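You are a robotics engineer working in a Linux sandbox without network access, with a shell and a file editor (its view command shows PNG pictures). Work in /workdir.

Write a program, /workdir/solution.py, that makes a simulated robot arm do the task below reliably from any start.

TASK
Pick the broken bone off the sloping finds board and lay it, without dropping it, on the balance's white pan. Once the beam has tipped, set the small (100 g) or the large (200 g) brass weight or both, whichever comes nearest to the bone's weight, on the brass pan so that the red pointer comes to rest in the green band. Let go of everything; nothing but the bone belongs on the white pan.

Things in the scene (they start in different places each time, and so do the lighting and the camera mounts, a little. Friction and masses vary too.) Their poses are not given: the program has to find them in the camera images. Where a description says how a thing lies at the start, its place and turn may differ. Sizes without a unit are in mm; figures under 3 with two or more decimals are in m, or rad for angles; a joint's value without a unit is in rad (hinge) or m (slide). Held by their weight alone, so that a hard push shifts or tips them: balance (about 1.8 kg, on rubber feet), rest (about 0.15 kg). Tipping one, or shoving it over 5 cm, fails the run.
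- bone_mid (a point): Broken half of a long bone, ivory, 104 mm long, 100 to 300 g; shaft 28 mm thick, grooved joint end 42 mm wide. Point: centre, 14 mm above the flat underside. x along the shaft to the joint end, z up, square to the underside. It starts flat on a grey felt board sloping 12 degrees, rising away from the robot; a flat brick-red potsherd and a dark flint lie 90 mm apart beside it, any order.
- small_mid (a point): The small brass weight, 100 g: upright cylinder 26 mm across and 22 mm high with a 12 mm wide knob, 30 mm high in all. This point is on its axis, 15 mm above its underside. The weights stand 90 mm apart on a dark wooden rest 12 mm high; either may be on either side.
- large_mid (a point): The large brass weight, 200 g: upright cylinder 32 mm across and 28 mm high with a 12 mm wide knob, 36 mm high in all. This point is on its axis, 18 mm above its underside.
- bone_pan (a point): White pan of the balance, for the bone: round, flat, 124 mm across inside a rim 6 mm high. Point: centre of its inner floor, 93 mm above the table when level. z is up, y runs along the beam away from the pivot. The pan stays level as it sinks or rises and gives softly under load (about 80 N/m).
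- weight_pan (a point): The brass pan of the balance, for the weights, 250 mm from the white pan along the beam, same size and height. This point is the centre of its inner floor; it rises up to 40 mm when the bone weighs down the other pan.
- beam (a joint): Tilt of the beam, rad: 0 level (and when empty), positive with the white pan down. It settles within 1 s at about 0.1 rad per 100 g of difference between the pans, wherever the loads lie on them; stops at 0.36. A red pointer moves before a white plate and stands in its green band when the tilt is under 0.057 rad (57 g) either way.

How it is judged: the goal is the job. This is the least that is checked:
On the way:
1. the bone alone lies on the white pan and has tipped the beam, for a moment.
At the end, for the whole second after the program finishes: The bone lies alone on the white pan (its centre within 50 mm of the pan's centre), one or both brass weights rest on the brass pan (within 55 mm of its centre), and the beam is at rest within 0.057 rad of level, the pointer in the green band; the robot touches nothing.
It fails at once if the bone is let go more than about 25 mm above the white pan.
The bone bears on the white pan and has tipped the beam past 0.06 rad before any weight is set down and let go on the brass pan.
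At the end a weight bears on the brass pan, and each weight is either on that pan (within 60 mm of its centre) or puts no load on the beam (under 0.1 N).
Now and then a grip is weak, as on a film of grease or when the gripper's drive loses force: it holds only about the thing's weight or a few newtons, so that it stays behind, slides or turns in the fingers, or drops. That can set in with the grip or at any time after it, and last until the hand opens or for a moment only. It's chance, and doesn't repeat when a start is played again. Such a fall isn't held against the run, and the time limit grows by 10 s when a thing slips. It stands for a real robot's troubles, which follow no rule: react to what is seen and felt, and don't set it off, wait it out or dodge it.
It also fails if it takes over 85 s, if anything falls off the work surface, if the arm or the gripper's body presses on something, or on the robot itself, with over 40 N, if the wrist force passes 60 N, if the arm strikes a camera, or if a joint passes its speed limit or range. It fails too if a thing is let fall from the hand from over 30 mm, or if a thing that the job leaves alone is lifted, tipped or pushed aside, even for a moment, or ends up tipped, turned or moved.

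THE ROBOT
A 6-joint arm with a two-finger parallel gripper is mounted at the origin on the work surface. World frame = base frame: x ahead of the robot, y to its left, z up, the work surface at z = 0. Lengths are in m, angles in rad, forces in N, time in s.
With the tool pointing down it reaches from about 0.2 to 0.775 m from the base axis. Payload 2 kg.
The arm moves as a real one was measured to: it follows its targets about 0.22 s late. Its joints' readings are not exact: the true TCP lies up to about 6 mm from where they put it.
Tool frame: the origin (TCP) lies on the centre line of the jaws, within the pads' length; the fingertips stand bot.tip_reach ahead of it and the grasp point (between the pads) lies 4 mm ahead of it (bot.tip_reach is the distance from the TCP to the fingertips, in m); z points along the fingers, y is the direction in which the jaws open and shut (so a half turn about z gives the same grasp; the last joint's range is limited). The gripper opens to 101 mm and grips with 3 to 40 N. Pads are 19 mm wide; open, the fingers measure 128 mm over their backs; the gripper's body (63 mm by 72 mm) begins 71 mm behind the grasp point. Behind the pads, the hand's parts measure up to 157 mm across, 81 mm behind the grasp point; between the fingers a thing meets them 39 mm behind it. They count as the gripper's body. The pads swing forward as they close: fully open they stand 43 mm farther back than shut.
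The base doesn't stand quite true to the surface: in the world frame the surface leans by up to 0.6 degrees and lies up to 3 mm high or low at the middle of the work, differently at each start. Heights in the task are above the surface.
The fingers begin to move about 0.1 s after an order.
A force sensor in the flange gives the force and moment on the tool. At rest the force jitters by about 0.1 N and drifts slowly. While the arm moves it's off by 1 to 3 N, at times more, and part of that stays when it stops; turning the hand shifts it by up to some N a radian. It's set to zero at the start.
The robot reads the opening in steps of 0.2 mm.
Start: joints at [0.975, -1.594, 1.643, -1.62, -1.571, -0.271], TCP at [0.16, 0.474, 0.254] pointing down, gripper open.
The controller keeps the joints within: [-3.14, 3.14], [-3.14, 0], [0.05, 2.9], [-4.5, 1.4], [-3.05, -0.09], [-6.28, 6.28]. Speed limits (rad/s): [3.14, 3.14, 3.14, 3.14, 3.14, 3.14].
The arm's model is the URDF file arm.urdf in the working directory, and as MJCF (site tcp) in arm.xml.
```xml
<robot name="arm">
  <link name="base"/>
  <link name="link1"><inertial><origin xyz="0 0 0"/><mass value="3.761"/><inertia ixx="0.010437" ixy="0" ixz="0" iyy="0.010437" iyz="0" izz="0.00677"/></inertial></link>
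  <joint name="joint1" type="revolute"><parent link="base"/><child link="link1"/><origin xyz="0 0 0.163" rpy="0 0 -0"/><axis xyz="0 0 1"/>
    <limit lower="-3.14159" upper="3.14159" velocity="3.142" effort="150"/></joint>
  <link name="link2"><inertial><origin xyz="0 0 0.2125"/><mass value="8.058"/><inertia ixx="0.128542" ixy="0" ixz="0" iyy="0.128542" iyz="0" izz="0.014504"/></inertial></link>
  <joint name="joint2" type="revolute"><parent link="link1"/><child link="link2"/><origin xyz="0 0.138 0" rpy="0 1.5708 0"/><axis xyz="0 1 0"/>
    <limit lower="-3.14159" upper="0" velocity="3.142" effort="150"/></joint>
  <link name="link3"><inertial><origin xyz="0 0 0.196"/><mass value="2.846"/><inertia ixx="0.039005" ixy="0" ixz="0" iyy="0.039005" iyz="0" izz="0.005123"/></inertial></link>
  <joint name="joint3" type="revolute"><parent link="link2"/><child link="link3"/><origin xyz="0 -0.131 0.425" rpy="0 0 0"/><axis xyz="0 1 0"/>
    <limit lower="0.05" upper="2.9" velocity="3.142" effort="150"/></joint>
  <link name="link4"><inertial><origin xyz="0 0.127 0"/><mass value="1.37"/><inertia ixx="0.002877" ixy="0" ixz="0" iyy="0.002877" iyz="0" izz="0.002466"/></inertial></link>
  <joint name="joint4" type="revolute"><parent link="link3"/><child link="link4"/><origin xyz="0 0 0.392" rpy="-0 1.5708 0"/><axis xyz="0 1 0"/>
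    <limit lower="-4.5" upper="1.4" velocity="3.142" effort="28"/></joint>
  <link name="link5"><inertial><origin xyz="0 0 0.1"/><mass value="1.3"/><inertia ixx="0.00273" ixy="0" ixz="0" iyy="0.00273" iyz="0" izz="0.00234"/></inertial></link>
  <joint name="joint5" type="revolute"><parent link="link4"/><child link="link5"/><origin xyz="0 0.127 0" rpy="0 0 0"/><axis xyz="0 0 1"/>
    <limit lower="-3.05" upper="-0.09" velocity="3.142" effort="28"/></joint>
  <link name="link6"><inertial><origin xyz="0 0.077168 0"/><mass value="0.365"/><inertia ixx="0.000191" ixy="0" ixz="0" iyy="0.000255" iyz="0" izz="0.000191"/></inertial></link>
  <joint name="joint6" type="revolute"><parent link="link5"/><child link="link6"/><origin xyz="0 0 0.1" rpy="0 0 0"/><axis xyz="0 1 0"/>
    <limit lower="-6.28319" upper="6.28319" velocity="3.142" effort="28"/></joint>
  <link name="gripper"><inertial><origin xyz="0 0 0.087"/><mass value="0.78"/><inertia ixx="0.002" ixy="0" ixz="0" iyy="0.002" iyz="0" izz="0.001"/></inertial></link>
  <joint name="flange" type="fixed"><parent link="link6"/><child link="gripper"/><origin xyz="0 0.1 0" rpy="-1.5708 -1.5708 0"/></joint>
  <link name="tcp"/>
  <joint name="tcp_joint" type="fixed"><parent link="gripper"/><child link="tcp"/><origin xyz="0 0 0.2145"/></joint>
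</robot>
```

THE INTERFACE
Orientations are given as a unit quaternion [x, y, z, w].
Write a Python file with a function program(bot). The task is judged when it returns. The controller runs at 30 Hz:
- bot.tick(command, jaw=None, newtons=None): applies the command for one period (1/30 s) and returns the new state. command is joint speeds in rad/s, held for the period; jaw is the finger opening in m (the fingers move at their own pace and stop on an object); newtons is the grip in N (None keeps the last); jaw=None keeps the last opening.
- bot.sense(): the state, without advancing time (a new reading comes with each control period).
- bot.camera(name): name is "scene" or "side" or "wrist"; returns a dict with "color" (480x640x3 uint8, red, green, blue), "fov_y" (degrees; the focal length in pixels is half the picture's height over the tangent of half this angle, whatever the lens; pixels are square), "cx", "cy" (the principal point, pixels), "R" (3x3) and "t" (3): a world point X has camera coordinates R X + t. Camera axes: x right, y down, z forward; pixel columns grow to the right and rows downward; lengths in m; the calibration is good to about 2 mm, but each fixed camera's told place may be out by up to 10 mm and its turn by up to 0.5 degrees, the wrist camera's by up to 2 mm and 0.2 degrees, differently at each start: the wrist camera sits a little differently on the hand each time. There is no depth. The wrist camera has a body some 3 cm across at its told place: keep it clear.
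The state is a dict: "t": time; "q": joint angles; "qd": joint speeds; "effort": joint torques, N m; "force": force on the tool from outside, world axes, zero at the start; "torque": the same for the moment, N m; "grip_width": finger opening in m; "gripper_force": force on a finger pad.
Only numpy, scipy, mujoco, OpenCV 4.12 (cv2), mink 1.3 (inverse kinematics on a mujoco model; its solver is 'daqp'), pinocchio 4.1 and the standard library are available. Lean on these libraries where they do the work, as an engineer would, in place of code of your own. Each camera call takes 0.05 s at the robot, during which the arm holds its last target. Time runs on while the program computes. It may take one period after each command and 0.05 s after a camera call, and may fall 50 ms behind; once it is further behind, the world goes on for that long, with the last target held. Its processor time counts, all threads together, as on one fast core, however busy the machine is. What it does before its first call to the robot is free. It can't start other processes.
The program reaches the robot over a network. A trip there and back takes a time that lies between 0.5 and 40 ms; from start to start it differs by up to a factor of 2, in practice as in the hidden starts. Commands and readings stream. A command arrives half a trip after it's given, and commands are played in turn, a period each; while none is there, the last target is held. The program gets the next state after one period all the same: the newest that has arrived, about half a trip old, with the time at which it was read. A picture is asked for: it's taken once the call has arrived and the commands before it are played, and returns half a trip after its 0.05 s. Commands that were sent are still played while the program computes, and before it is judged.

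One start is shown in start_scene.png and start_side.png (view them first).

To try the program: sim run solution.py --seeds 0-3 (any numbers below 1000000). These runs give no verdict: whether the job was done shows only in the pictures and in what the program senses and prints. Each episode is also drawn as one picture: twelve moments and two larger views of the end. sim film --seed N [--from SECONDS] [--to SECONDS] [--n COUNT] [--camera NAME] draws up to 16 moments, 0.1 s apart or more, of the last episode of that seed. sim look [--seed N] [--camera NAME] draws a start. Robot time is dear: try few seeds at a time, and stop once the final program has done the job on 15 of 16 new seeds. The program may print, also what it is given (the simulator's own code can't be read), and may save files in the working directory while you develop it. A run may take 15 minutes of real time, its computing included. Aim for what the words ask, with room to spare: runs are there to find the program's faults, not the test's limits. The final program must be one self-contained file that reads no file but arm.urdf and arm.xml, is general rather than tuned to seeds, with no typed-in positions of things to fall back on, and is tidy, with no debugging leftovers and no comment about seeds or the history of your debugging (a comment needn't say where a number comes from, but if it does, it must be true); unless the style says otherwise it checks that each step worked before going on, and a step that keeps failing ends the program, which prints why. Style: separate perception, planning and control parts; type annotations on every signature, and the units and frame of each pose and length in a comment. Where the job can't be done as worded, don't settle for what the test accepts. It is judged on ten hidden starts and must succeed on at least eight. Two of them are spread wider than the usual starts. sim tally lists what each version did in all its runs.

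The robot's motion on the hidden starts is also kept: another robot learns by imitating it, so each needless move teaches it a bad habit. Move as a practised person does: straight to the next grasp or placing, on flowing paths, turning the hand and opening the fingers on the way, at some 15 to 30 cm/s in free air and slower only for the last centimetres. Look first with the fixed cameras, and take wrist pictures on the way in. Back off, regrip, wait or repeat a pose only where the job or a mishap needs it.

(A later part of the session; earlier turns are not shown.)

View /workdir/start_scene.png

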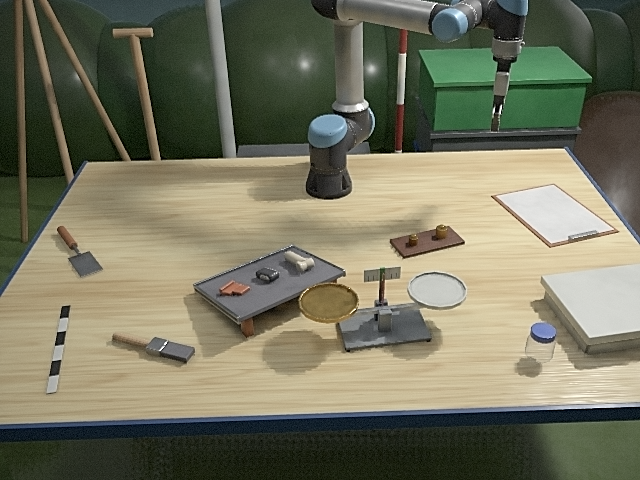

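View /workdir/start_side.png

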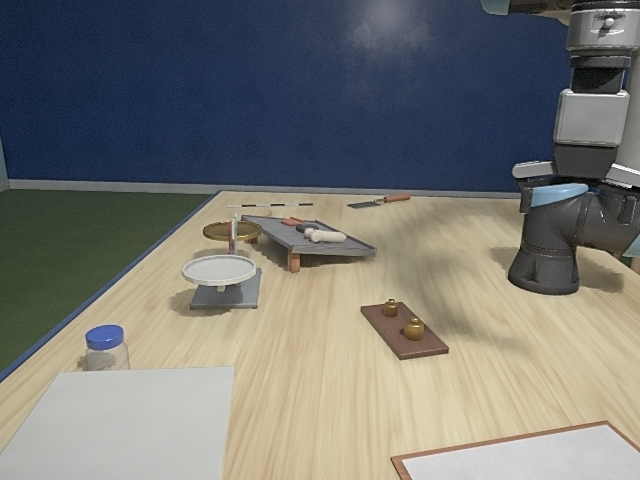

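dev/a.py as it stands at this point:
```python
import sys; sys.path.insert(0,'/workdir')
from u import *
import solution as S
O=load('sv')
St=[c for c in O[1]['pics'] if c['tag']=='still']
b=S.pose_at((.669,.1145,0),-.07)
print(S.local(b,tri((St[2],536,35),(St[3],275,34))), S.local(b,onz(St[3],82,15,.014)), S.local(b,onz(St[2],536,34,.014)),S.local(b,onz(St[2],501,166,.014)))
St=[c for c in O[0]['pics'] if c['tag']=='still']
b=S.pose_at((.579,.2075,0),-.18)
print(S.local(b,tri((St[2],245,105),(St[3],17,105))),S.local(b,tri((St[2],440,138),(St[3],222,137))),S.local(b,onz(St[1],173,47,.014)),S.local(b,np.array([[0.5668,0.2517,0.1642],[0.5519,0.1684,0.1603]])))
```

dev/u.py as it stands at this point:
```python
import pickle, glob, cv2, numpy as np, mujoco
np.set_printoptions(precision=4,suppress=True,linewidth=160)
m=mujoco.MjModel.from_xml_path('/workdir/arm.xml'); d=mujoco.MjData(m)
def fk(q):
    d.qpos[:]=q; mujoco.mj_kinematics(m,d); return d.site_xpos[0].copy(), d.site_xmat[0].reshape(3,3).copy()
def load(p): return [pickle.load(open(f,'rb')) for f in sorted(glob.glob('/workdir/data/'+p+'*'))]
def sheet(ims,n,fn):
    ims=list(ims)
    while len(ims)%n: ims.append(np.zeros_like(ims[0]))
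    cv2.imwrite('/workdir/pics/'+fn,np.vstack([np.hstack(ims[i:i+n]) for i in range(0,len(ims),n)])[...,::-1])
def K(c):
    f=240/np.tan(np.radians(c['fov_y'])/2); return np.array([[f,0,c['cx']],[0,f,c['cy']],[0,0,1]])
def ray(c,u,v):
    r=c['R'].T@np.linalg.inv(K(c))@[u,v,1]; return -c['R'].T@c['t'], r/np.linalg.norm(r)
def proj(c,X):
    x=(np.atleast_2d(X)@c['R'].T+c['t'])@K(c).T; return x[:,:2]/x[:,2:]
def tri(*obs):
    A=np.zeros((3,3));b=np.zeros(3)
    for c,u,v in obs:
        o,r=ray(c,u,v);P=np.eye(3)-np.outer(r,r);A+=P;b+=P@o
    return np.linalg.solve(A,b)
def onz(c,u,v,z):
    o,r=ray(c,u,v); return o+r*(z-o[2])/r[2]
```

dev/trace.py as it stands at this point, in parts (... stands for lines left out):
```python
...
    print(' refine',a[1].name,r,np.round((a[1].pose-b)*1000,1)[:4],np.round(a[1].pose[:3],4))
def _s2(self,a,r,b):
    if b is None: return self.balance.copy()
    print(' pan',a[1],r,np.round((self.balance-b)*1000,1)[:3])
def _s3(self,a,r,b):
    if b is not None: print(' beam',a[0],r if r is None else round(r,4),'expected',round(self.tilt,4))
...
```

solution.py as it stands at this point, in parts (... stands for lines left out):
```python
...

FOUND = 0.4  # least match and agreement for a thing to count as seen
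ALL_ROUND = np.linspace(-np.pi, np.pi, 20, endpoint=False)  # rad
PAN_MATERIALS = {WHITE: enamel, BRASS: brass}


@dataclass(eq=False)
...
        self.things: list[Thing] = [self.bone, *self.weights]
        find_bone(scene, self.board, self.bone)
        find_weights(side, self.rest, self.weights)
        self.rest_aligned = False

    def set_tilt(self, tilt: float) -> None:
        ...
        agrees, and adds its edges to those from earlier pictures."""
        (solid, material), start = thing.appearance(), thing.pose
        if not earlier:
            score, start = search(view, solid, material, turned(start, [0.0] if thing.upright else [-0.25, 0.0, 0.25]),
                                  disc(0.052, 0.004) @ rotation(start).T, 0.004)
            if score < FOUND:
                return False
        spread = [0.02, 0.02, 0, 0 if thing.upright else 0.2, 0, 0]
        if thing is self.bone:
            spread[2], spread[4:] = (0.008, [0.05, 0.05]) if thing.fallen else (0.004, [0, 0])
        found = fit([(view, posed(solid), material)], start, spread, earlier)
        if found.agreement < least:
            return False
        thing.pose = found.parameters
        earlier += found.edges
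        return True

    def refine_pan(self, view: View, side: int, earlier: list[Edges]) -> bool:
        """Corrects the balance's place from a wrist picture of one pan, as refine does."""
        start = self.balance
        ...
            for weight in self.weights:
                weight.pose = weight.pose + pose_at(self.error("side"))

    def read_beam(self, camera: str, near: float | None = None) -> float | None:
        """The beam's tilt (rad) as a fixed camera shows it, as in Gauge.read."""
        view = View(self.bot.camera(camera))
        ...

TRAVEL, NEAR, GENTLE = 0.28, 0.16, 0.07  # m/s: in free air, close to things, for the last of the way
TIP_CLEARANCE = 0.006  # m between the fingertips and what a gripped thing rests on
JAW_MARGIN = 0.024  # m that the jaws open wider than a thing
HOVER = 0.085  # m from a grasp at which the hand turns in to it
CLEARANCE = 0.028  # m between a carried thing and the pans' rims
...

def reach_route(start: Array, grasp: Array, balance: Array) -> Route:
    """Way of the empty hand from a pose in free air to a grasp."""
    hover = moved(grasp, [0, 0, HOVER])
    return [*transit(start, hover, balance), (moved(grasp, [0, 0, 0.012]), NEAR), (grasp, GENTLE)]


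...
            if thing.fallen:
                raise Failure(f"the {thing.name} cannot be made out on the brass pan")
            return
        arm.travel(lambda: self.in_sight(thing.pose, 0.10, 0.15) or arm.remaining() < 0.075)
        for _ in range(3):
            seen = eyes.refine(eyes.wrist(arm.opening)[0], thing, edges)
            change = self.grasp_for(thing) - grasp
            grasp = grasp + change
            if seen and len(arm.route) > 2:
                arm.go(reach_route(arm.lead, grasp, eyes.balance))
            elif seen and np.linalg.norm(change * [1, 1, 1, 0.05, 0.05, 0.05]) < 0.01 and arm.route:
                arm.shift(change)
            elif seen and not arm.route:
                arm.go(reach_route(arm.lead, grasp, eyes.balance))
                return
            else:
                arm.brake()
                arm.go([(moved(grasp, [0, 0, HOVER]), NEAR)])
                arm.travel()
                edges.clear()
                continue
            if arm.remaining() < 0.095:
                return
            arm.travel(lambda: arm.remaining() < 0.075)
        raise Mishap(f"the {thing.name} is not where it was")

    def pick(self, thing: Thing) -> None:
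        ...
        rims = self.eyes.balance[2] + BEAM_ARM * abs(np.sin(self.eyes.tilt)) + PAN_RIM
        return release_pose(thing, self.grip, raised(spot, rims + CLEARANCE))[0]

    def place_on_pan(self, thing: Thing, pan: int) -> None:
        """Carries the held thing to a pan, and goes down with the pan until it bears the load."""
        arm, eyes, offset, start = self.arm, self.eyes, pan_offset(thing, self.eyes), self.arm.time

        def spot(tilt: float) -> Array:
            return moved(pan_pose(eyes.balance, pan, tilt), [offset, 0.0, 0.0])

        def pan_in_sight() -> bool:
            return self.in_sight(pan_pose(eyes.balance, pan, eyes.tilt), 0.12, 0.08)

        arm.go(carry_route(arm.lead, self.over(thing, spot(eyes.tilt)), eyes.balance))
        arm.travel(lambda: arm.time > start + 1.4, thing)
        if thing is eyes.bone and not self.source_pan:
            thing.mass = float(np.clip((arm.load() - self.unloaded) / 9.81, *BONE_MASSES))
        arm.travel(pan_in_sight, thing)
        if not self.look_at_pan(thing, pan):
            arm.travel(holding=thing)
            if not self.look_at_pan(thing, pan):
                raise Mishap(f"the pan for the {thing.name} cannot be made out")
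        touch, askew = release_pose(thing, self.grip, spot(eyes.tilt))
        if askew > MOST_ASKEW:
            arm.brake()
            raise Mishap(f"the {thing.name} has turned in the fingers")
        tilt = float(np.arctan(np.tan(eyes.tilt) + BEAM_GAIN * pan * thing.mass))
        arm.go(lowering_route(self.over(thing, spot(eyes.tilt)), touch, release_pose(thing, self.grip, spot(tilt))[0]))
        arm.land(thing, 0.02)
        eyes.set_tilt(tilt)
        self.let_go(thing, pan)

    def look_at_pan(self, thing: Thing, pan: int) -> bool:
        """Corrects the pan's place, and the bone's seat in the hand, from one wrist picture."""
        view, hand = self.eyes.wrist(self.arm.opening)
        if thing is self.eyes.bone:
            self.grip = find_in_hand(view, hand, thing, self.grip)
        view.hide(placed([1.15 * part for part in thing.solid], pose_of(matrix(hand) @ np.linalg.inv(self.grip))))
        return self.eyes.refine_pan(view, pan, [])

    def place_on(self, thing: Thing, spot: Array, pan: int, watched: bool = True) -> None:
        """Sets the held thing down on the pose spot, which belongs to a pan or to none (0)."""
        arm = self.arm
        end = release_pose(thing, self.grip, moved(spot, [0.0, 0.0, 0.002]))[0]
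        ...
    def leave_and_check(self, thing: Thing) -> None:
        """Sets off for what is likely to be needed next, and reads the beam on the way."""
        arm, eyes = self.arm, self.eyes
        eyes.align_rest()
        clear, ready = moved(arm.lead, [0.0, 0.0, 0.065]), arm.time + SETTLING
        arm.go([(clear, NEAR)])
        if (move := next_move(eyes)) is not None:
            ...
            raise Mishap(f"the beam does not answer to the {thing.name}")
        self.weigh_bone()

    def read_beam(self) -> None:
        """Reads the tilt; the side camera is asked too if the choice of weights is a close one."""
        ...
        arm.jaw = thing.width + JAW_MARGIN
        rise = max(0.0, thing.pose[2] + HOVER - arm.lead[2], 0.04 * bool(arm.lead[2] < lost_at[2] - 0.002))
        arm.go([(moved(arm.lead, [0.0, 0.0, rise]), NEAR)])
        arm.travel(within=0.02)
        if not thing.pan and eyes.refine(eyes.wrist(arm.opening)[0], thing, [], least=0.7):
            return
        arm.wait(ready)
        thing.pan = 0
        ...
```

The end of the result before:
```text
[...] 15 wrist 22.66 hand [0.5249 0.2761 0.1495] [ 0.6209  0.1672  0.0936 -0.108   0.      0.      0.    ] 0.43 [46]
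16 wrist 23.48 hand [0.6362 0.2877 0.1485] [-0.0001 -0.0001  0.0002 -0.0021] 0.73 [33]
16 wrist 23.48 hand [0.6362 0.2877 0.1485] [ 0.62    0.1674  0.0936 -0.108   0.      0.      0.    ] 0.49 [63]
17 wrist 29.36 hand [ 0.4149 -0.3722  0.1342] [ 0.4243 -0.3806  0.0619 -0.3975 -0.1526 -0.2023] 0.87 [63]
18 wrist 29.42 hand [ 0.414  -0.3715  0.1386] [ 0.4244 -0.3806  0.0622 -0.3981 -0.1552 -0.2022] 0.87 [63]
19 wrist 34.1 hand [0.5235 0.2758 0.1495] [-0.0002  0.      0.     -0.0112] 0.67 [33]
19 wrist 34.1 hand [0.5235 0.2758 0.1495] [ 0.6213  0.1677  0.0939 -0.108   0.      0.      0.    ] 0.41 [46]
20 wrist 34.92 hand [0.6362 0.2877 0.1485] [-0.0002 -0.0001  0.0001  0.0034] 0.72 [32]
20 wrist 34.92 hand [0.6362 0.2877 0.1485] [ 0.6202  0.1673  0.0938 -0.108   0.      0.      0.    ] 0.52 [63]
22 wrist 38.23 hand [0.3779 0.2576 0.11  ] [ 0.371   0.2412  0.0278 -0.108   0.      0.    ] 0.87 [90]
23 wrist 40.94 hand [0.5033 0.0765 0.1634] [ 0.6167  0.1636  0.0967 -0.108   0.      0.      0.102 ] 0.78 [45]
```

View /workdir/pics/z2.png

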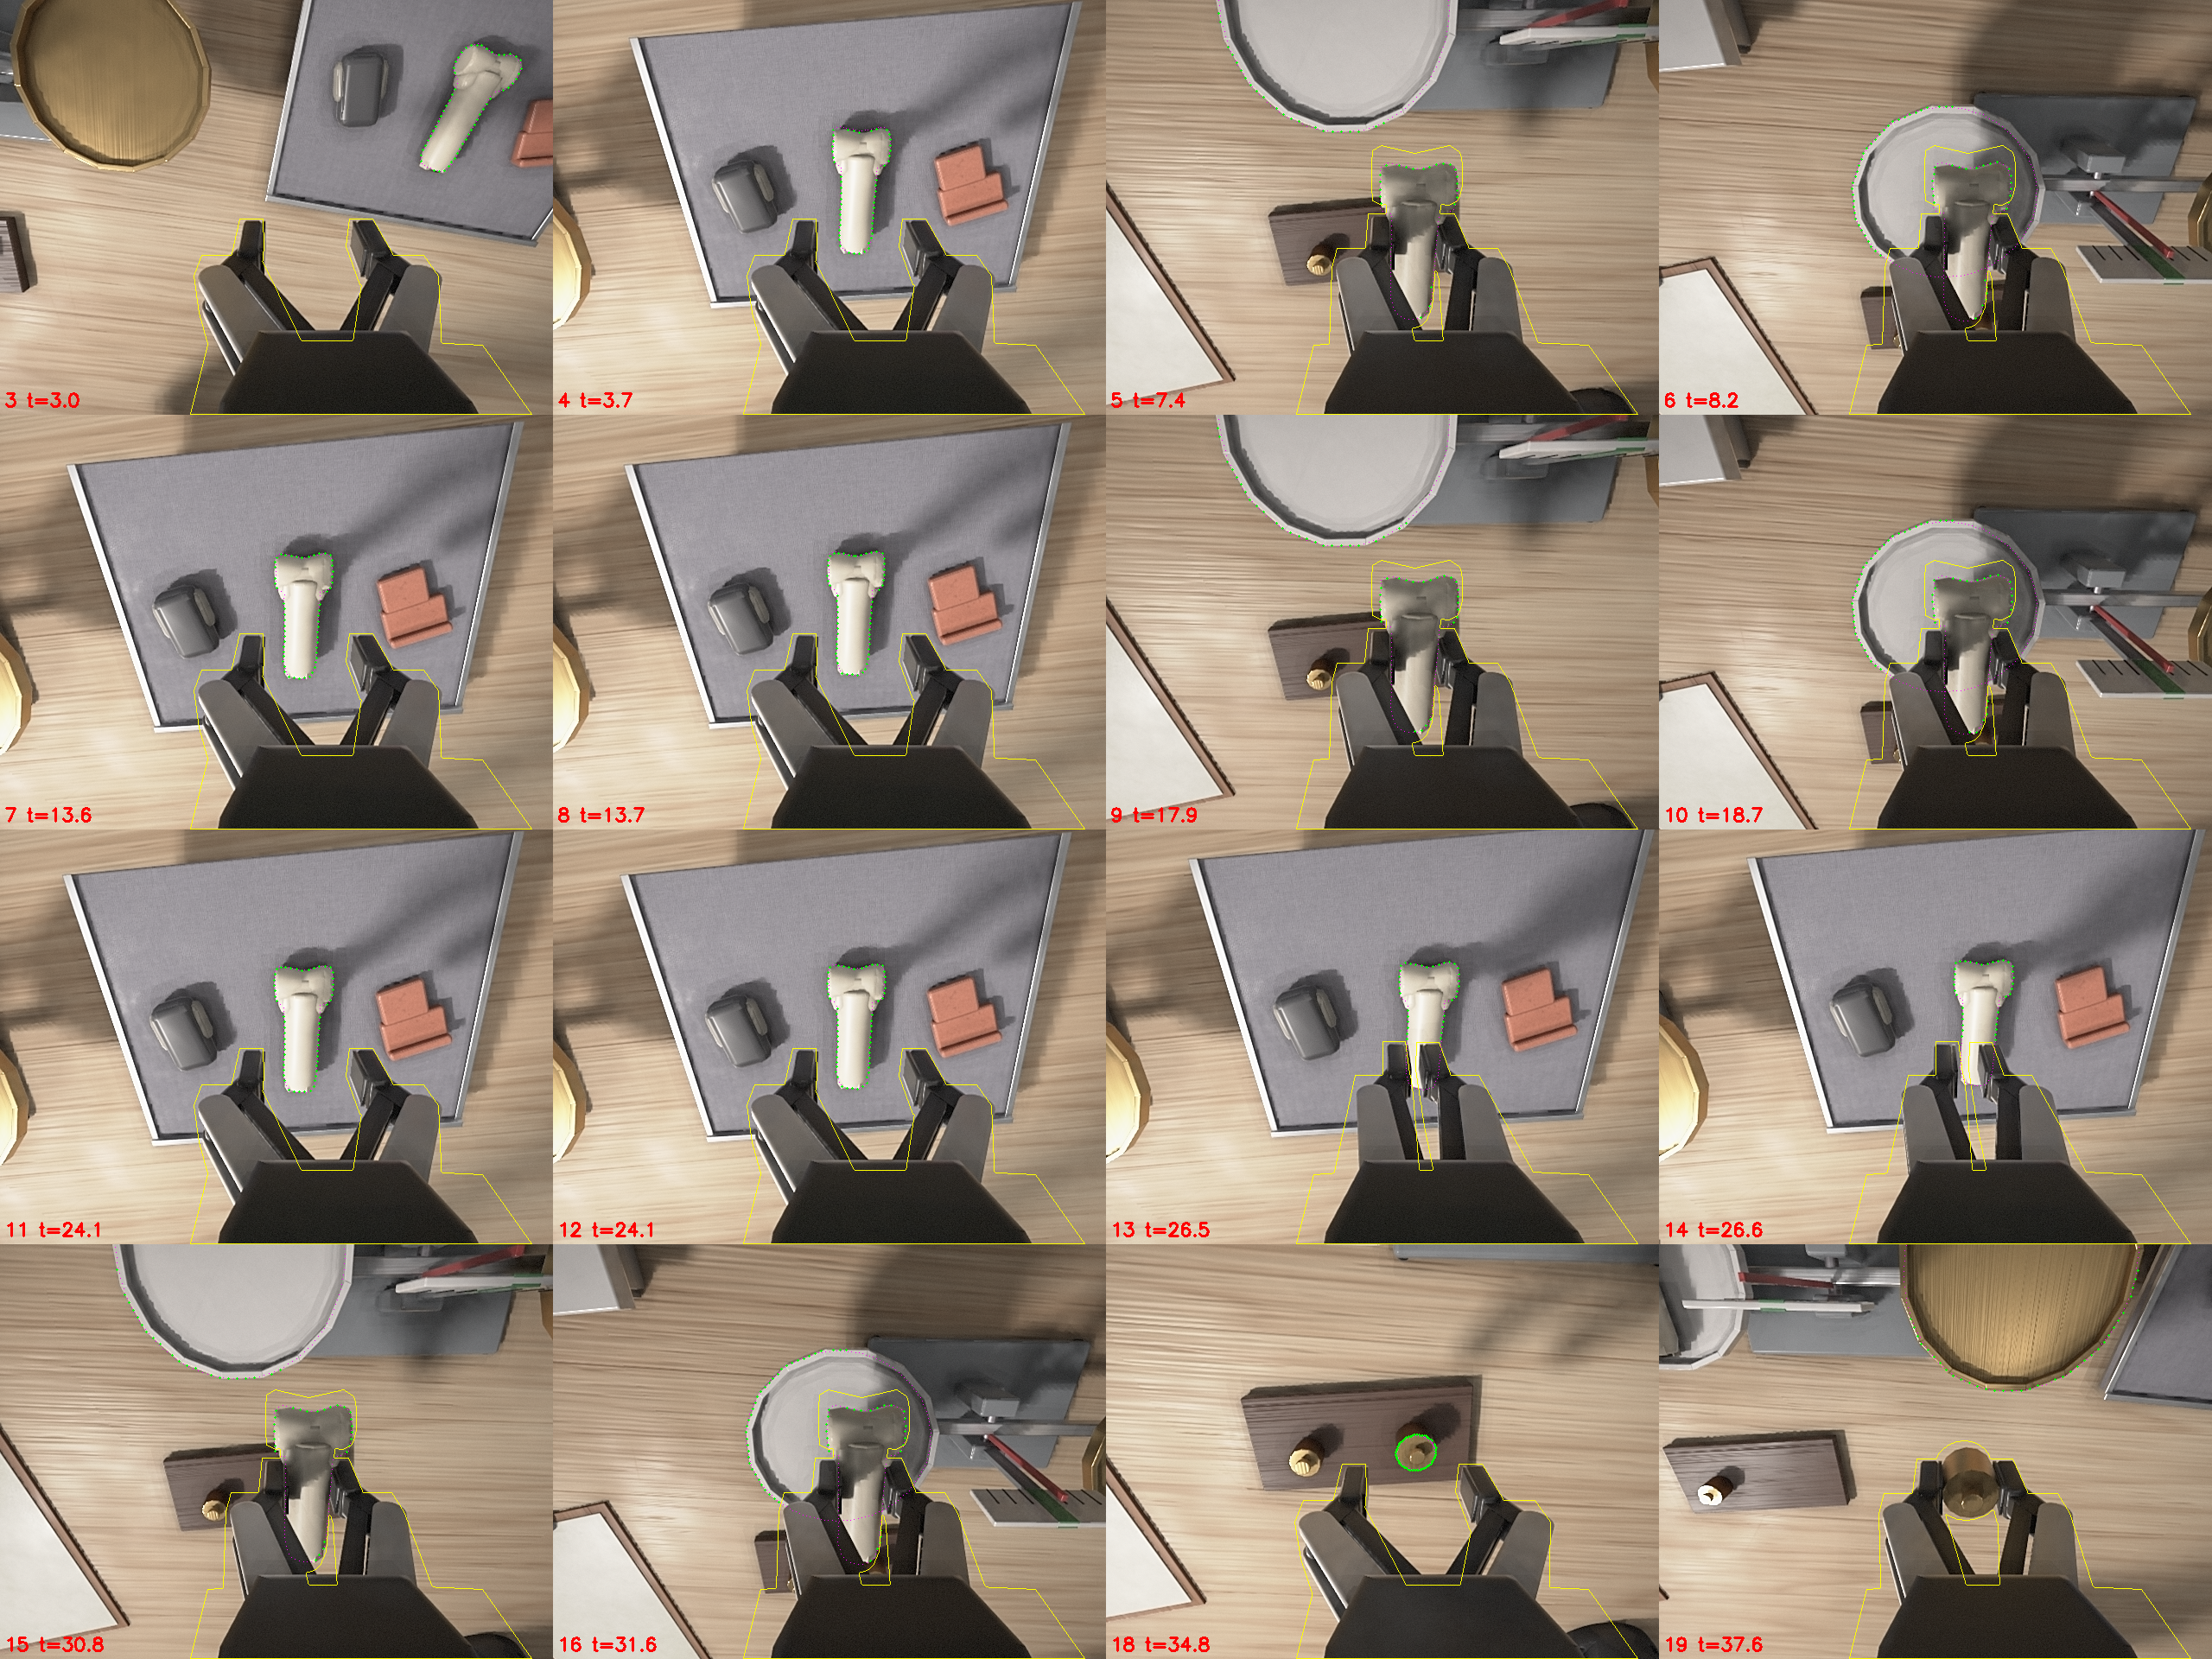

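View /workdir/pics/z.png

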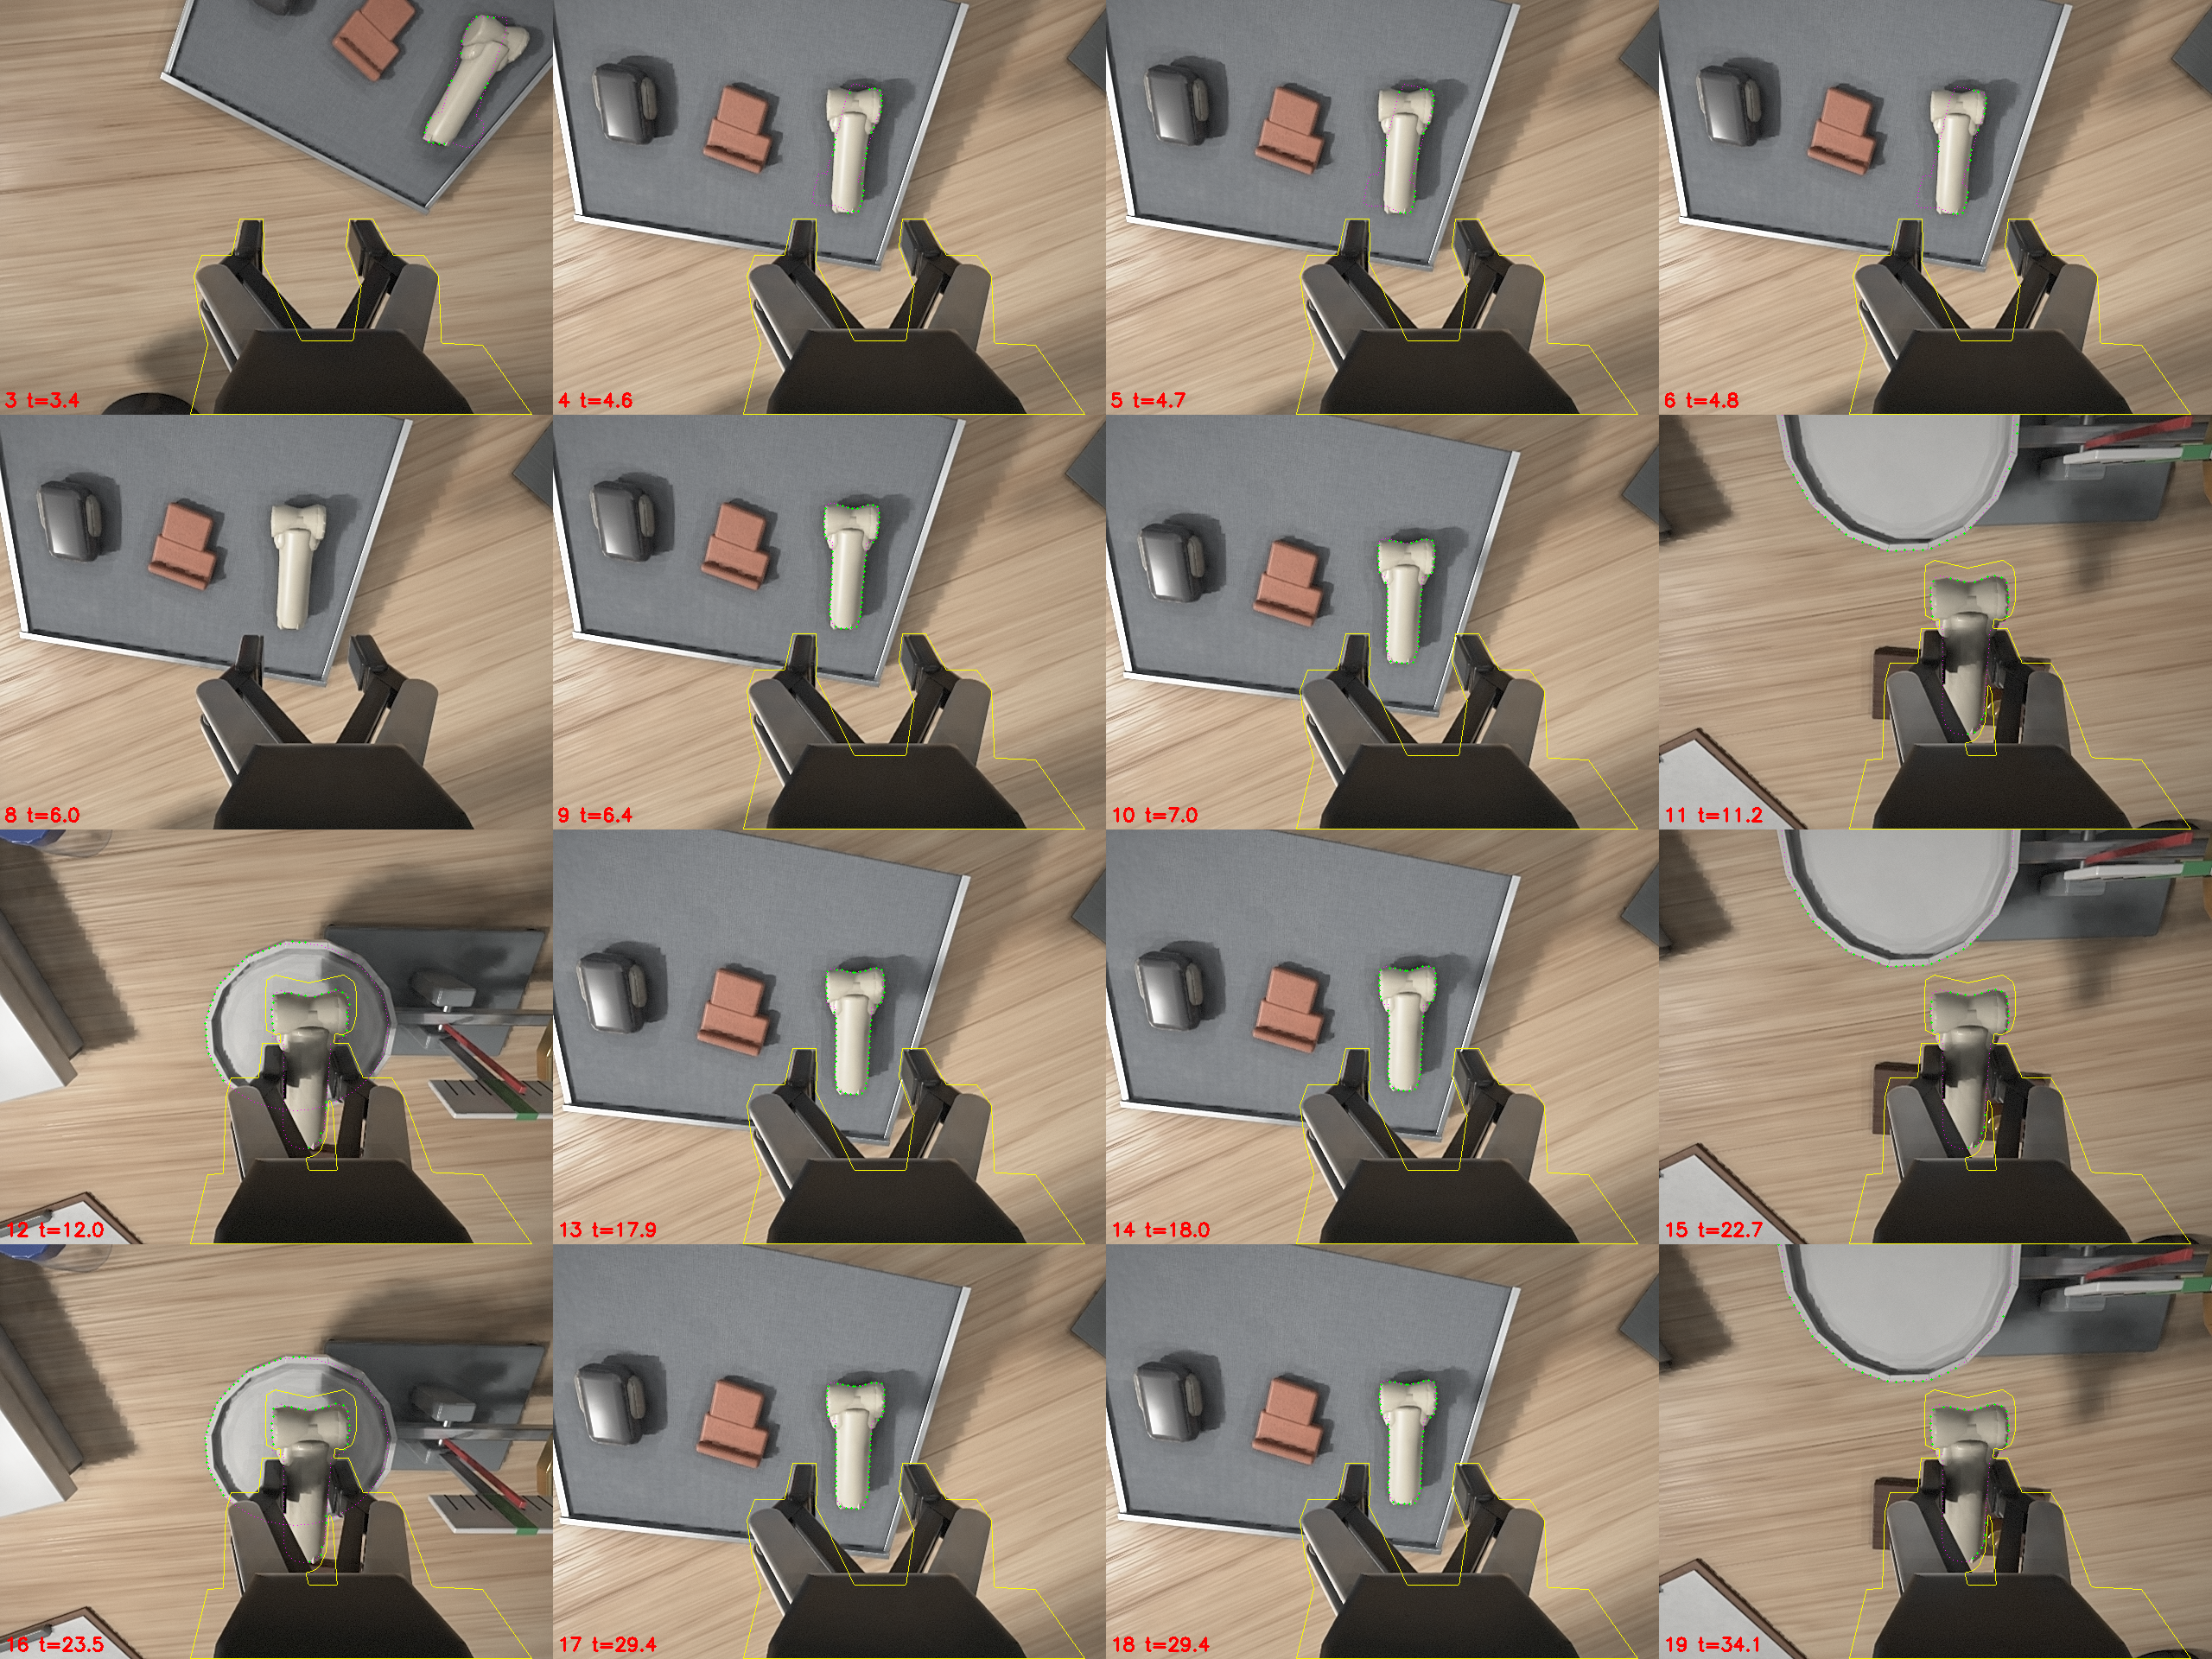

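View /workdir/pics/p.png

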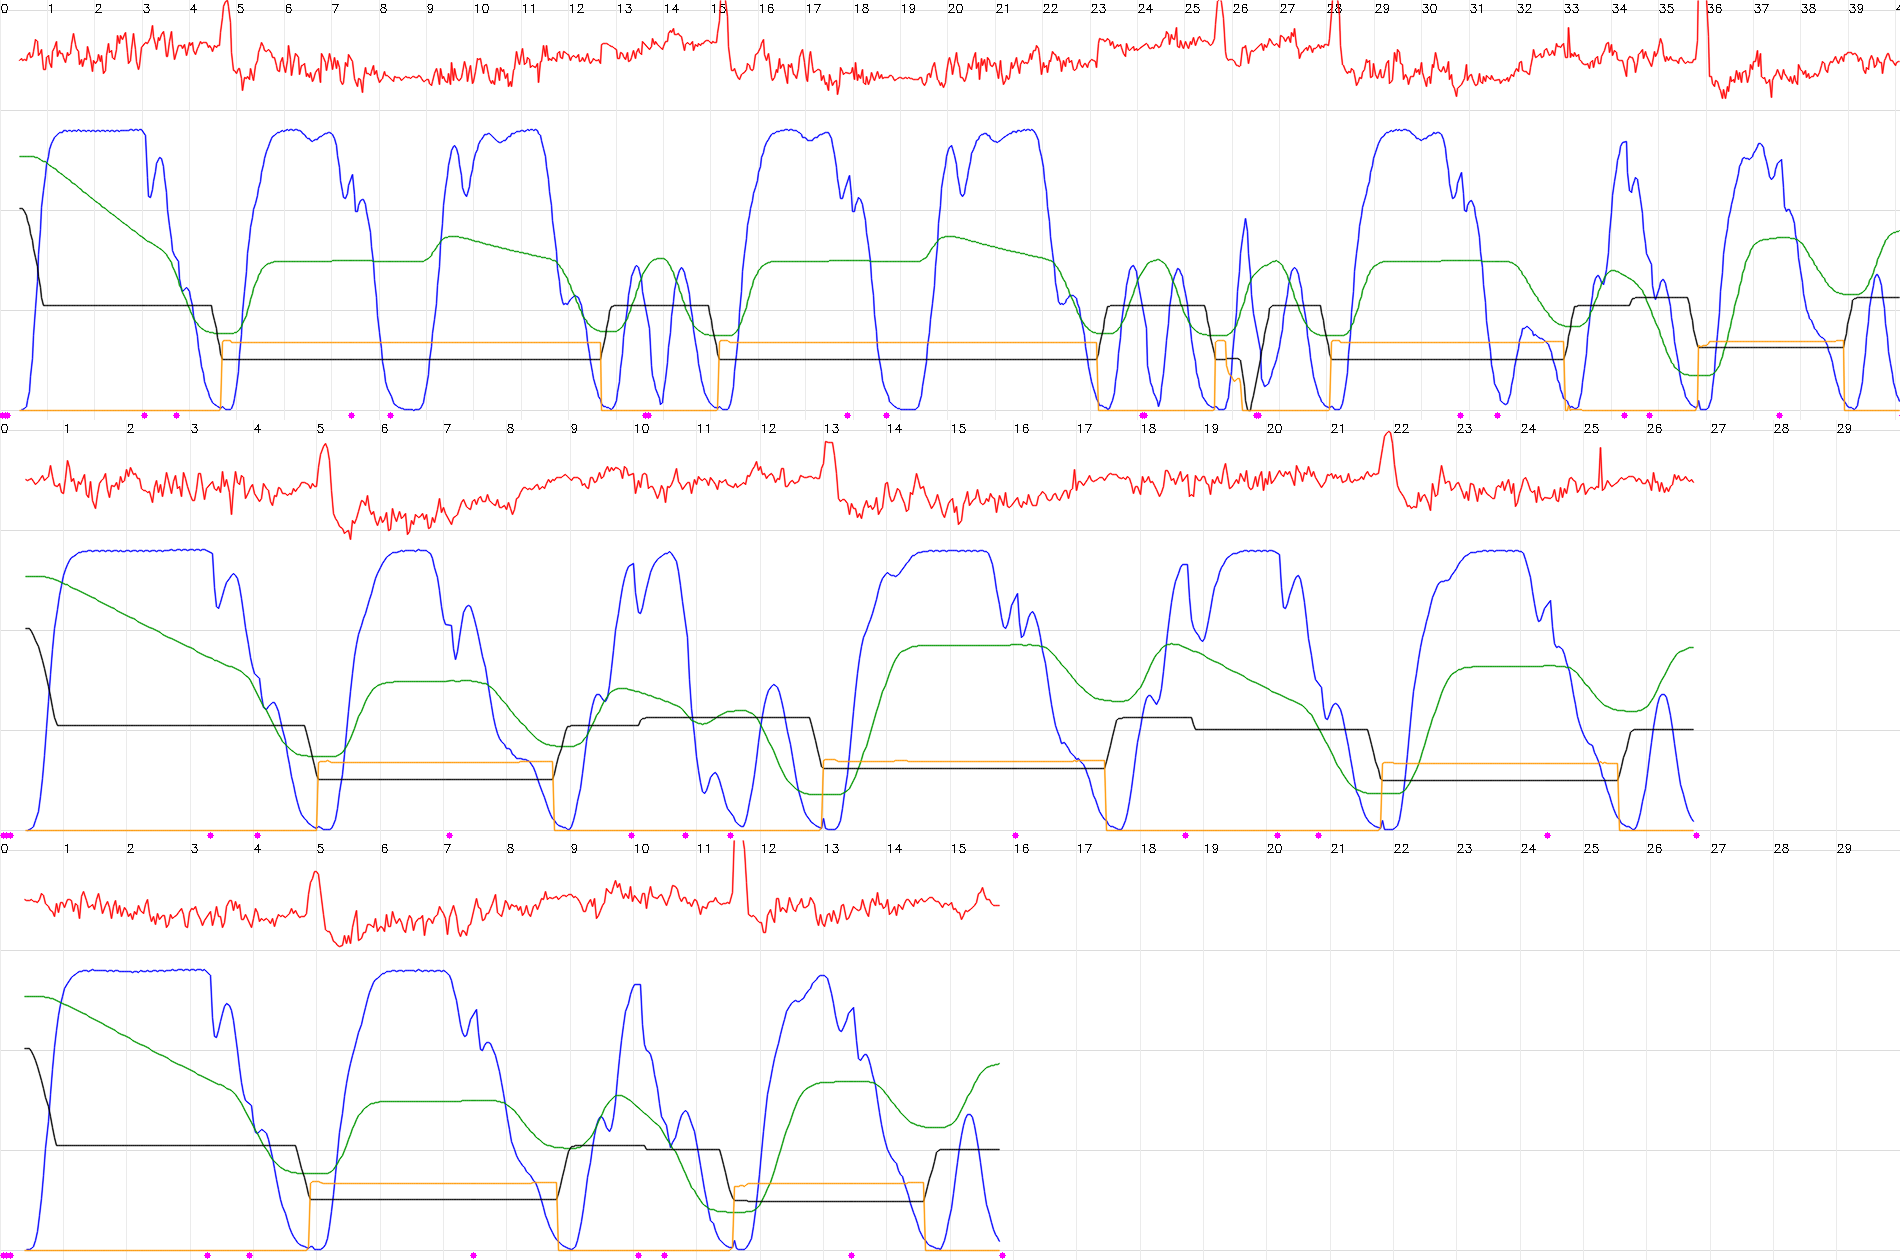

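```bash
cd /workdir; python - <<'E'
s=open('solution.py').read()
def rep(a,b):
    global s
    assert s.count(a)==1,(s.count(a),a); s=s.replace(a,b)
def between(a,b,new):
    global s
    i=s.index(a); j=s.index(b,i) if b else len(s); s=s[:i]+new+s[j:]
rep('''def felt(''','''def lit_enamel(c: Array, table: Array) -> Array:
    """Colourless and bright, which sets the white pan's edge off from the grey foot plate."""
    return ramp(c[..., 1], table[1] - 0.05, 0.08) * ramp(c[..., 0], 0.35, 0.95)


def felt(''')
rep('''PAN_MATERIALS = {WHITE: enamel, BRASS: brass}
''','''PAN_MATERIALS = {WHITE: lit_enamel, BRASS: brass}
''')
rep('''            score, start = search(view, solid, material, turned(start, [0.0] if thing.upright else [-0.25, 0.0, 0.25]),
                                  disc(0.052, 0.004) @ rotation(start).T, 0.004)
''','''            turns = [0.0] if thing.upright else [end + turn for end in (0.0, np.pi) for turn in (-0.2, 0.0, 0.2)]
            score, start = search(view, solid, material, turned(start, turns), disc(0.052, 0.004) @ rotation(start).T, 0.004)
''')
rep('''        spread = [0.02, 0.02, 0, 0 if thing.upright else 0.2, 0, 0]
        if thing is self.bone:
            spread[2], spread[4:] = (0.008, [0.05, 0.05]) if thing.fallen else (0.004, [0, 0])
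''','''        spread = (0.02, 0.02, 0.004 if thing is self.bone else 0, 0 if thing.upright else 0.2, 0, 0)
''')
rep('''        thing.pose = found.parameters
        earlier += found.edges
''','''        if thing in self.weights and not thing.fallen and not self.weights_seen:
            self.weights_seen = True
            self.shift_rest(found.parameters - thing.pose)
        thing.pose = found.parameters
        earlier += found.edges
''')
between("    def refine_pan","    def read_beam",'''    def refine_balance(self, view: View) -> bool:
        """Corrects the balance's place from a wrist picture of the white pan. The first time, the
        side camera's error there is also taken out of the places of the rest and the weights."""
        pan = pan_pose(self.balance, WHITE, self.tilt)
        score, seen = search(view, PAN_SOLID, enamel, [pan], disc(0.04, 0.004), 0.005)
        found = fit([pan_target(view, WHITE)], np.r_[self.balance + seen - pan, self.tilt],
                    (0.02, 0.02, 0.002, 0, 0, 0, 0), reaches=(5, 3, 2))
        if score < 0.75 * FOUND or found.agreement < FOUND:
            return False
        self.balance = found.parameters[:6]
        if not self.balance_seen:
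            self.balance_seen = True
            self.shift_rest(pose_at(self.error("side")))
        return True

    def shift_rest(self, change: Array) -> None:
        """Corrects the rest and the weights together by a difference of poses."""
        self.rest = self.rest + change
        for weight in self.weights:
            weight.pose = weight.pose + change

''')
rep("self.rest_aligned = False","self.balance_seen = self.weights_seen = False  # by the wrist camera")
rep("        eyes.align_rest()\n","")
rep("JAW_MARGIN = 0.024","JAW_MARGIN = 0.030")
between("        arm.travel(lambda: self.in_sight(thing.pose","    def pick",'''        arm.travel(lambda: self.in_sight(thing.pose, 0.10, 0.15) or arm.remaining() < 0.075)
        for _ in range(3):
            seen = eyes.refine(eyes.wrist(arm.opening)[0], thing, edges)
            change = self.grasp_for(thing) - grasp
            grasp = grasp + change
            descending = 0 < len(arm.route) <= 2
            if not seen or descending and np.linalg.norm(change * [1, 1, 1, 0.05, 0.05, 0.05]) > 0.02:
                arm.brake()
                arm.go([(moved(grasp, [0, 0, np.clip(local(grasp, arm.lead[:3])[2], 0.06, HOVER)]), NEAR)])
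                arm.travel()
                edges.clear()
                continue
            if descending:
                arm.shift(change)
            else:
                arm.go(reach_route(arm.lead, grasp, eyes.balance))
            if arm.remaining() < 0.11:
                return
            arm.travel(lambda: arm.remaining() < 0.075)
        raise Mishap(f"the {thing.name} is not where it was")

''')
rep('''    hover = moved(grasp, [0, 0, HOVER])
    return [*transit''','''    x, y, z = local(grasp, start[:3])
    hover = moved(grasp, [0, 0, HOVER if np.hypot(x, y) > 0.02 else np.clip(z, 0.05, HOVER)])
    return [*transit''')
between("    def place_on_pan","    def place_on(",'''    def place_on_pan(self, thing: Thing, pan: int) -> None:
        """Carries the held thing to a pan, and goes down with the pan until it bears the load."""
        arm, eyes, offset = self.arm, self.eyes, pan_offset(thing, self.eyes)

        def spot(tilt: float) -> Array:
            return moved(pan_pose(eyes.balance, pan, tilt), [offset, 0.0, 0.0])

        arm.go(carry_route(arm.lead, self.over(thing, spot(eyes.tilt)), eyes.balance))
        if thing is eyes.bone:
            self.sense_on_the_way(thing)
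        touch, askew = release_pose(thing, self.grip, spot(eyes.tilt))
        if askew > MOST_ASKEW:
            arm.brake()
            raise Mishap(f"the {thing.name} has turned in the fingers")
        tilt = float(np.arctan(np.tan(eyes.tilt) + BEAM_GAIN * pan * thing.mass))
        end = release_pose(thing, self.grip, spot(tilt))[0]
        arm.go(arm.route[:-1] + lowering_route(self.over(thing, spot(eyes.tilt)), touch, end))
        arm.land(thing, 0.02)
        eyes.set_tilt(tilt)
        self.let_go(thing, pan)

    def sense_on_the_way(self, bone: Thing) -> None:
        """While the bone is carried: feels its rough mass, then takes a wrist picture to correct
        the white pan's place and the bone's seat in the hand."""
        arm, eyes, lifted = self.arm, self.eyes, self.arm.time + 1.4
        arm.travel(lambda: arm.time > lifted, bone)
        if not self.source_pan:
            bone.mass = float(np.clip((arm.load() - self.unloaded) / 9.81, *BONE_MASSES))
        arm.travel(lambda: self.in_sight(pan_pose(eyes.balance, WHITE, eyes.tilt), 0.12, 0.08), bone)
        for _ in range(2):
            view, hand = eyes.wrist(arm.opening)
            self.grip = find_in_hand(view, hand, bone, self.grip)
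            view.hide(placed([1.15 * part for part in bone.solid], pose_of(matrix(hand) @ np.linalg.inv(self.grip))))
            if eyes.refine_balance(view) or eyes.balance_seen:
                return
            arm.travel(lambda: arm.remaining() < 0.03, bone)
        raise Mishap("the white pan cannot be made out")

''')
rep('''        arm.travel(within=0.02)
''','''        arm.travel(within=0.02)
        arm.run(lambda: arm.opening > thing.width, 1.0)
''')
open('solution.py','w').write(s)
s=open('dev/trace.py').read()
s=s.replace("print(' pan',a[1],r","print(' pan',r").replace("refine_pan","refine_balance")
open('dev/trace.py','w').write(s)
open('dev/fault.py','w').write(s+'''
import json
def _fault(s,j,n):
    if not s.log: 
        plan=json.load(open('/workdir/dev/plan.json')); s.plan=plan[int(abs(s.pics[0]['t'][0])*1e6)%len(plan)]; s.grips=0; s.was=False; s.t0=None; s.open=None; print('plan',s.plan); return j,n
    st=s.log[-1][2]; held=st['gripper_force']>5 and st['grip_width']>.01
    if held and not s.was and (s.t0 is None or st['t']-s.t0>1): s.grips+=1; s.t0=st['t']
    s.was=held
    for k,dt in list(s.plan):
        if s.grips==k and held and st['t']>s.t0+dt: s.plan.remove([k,dt]); s.open=(st['t']+.15,st['grip_width']+.004); print('DROP',round(st['t'],2))
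    if s.open and st['t']<s.open[0]: return s.open[1],n
    return j,n
''')
E
cat > dev/t7.py <<'E'
import sys; sys.path.insert(0,'/workdir')
from u import *
import solution as S, time
of=S.fit
def ft(*a,**k):
    r=of(*a,**k); ft.r=r; return r
S.fit=ft; osr=S.search
def sr(*a):
    r=osr(*a); sr.r=r; return r
S.search=sr
class B:
    tip_reach=.019
    def __init__(s,o): s.o=o; s.i=0
    def camera(s,n): s.i+=1; return s.o['pics'][s.i-1]
for o in load('run'):
    b=B(o); p,R=fk(o['pics'][2]['s']['q']); e=S.Eyes(b,S.pose_of(S.transform(R,p)@S.TOOL_TO_HAND)); b0=e.balance.copy()
    t=time.process_time();ok=e.refine(e.wrist(.052)[0],e.bone,[]); print('bone',ok,round(sr.r[0],2),round(ft.r.agreement,2),round(time.process_time()-t,3))
    g=S.grasp_pose(e.bone,.019,*S.choose_grasp(e.bone,e,.019)); grip=np.linalg.inv(S.matrix(e.bone.pose))@S.matrix(g)
    for i,c in enumerate(o['pics']):
        P=fk(c['s']['q'])[0]
        if c['name']=='wrist' and abs(c['s']['grip_width']-.0255)<.003 and np.linalg.norm(P[:2]-S.pan_pose(b0,1,0)[:2])<.16 and c['s']['t']<35:
            b.i=i; v,h=e.wrist(c['s']['grip_width']); e.balance=b0.copy(); same=S.find_in_hand(v,h,e.bone,grip) is grip; a=ft.r.agreement
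            v.hide(S.placed([1.15*x for x in e.bone.solid],S.pose_of(S.matrix(h)@np.linalg.inv(grip)))); print('   ',same,round(a,2),e.refine_balance(v),round(sr.r[0],2),round(ft.r.agreement,2),e.balance[:3],c['s']['grip_width'])
E
python dev/t7.py
```

```text
bone True 0.99 0.89 0.014
    True 0.75 True 0.4 0.5 [0.5809 0.2088 0.094 ] 0.025102
    True 0.53 False 0.57 0.27 [0.5766 0.2109 0.093 ] 0.025102
bone True 0.96 0.9 0.013
    True 0.91 True 0.49 0.8 [0.6697 0.1156 0.0944] 0.025102
    True 0.97 True 0.68 0.91 [0.6712 0.1157 0.0959] 0.025102
bone True 0.94 0.87 0.013
    True 0.78 False 0.48 0.37 [0.6704 0.089  0.093 ] 0.025102
    True 0.7 True 0.63 0.84 [0.6686 0.0816 0.0981] 0.025102
bone True 1.0 0.87 0.015
    True 0.81 True 0.54 0.67 [0.6784 0.1422 0.0954] 0.025410000000000002
bone True 0.98 0.89 0.013
    True 0.61 True 0.49 0.7 [0.6457 0.1448 0.096 ] 0.025102
bone True 0.73 0.97 0.012
    True 0.78 True 0.47 0.71 [ 0.688  -0.0035  0.0953] 0.025410000000000002
bone True 0.83 0.89 0.014
    True 0.67 True 0.53 0.77 [0.582  0.1376 0.0964] 0.025256
bone True 0.89 0.88 0.012
    True 0.74 True 0.44 0.45 [0.5234 0.2219 0.0937] 0.025256
    True 0.75 True 0.55 0.49 [0.5227 0.222  0.0934] 0.025256
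    True 0.75 True 0.44 0.48 [0.5233 0.2217 0.0936] 0.025410000000000002
    True 0.72 True 0.55 0.49 [0.5226 0.222  0.0934] 0.025410000000000002
    True 0.75 True 0.43 0.44 [0.5234 0.2218 0.0936] 0.025410000000000002
    True 0.81 True 0.55 0.52 [0.5229 0.2219 0.0937] 0.025410000000000002
bone True 0.96 0.87 0.012
    True 0.73 True 0.48 0.46 [0.6206 0.166  0.0945] 0.025410000000000002
    True 0.64 False 0.53 0.25 [0.6206 0.164  0.093 ] 0.025410000000000002
    True 0.75 True 0.48 0.43 [0.6206 0.1664 0.0941] 0.025410000000000002
    True 0.73 False 0.53 0.34 [0.6206 0.164  0.093 ] 0.025410000000000002
    True 0.67 True 0.48 0.46 [0.6206 0.1664 0.0943] 0.025410000000000002
    True 0.72 False 0.53 0.39 [0.6206 0.164  0.093 ] 0.025410000000000002
```

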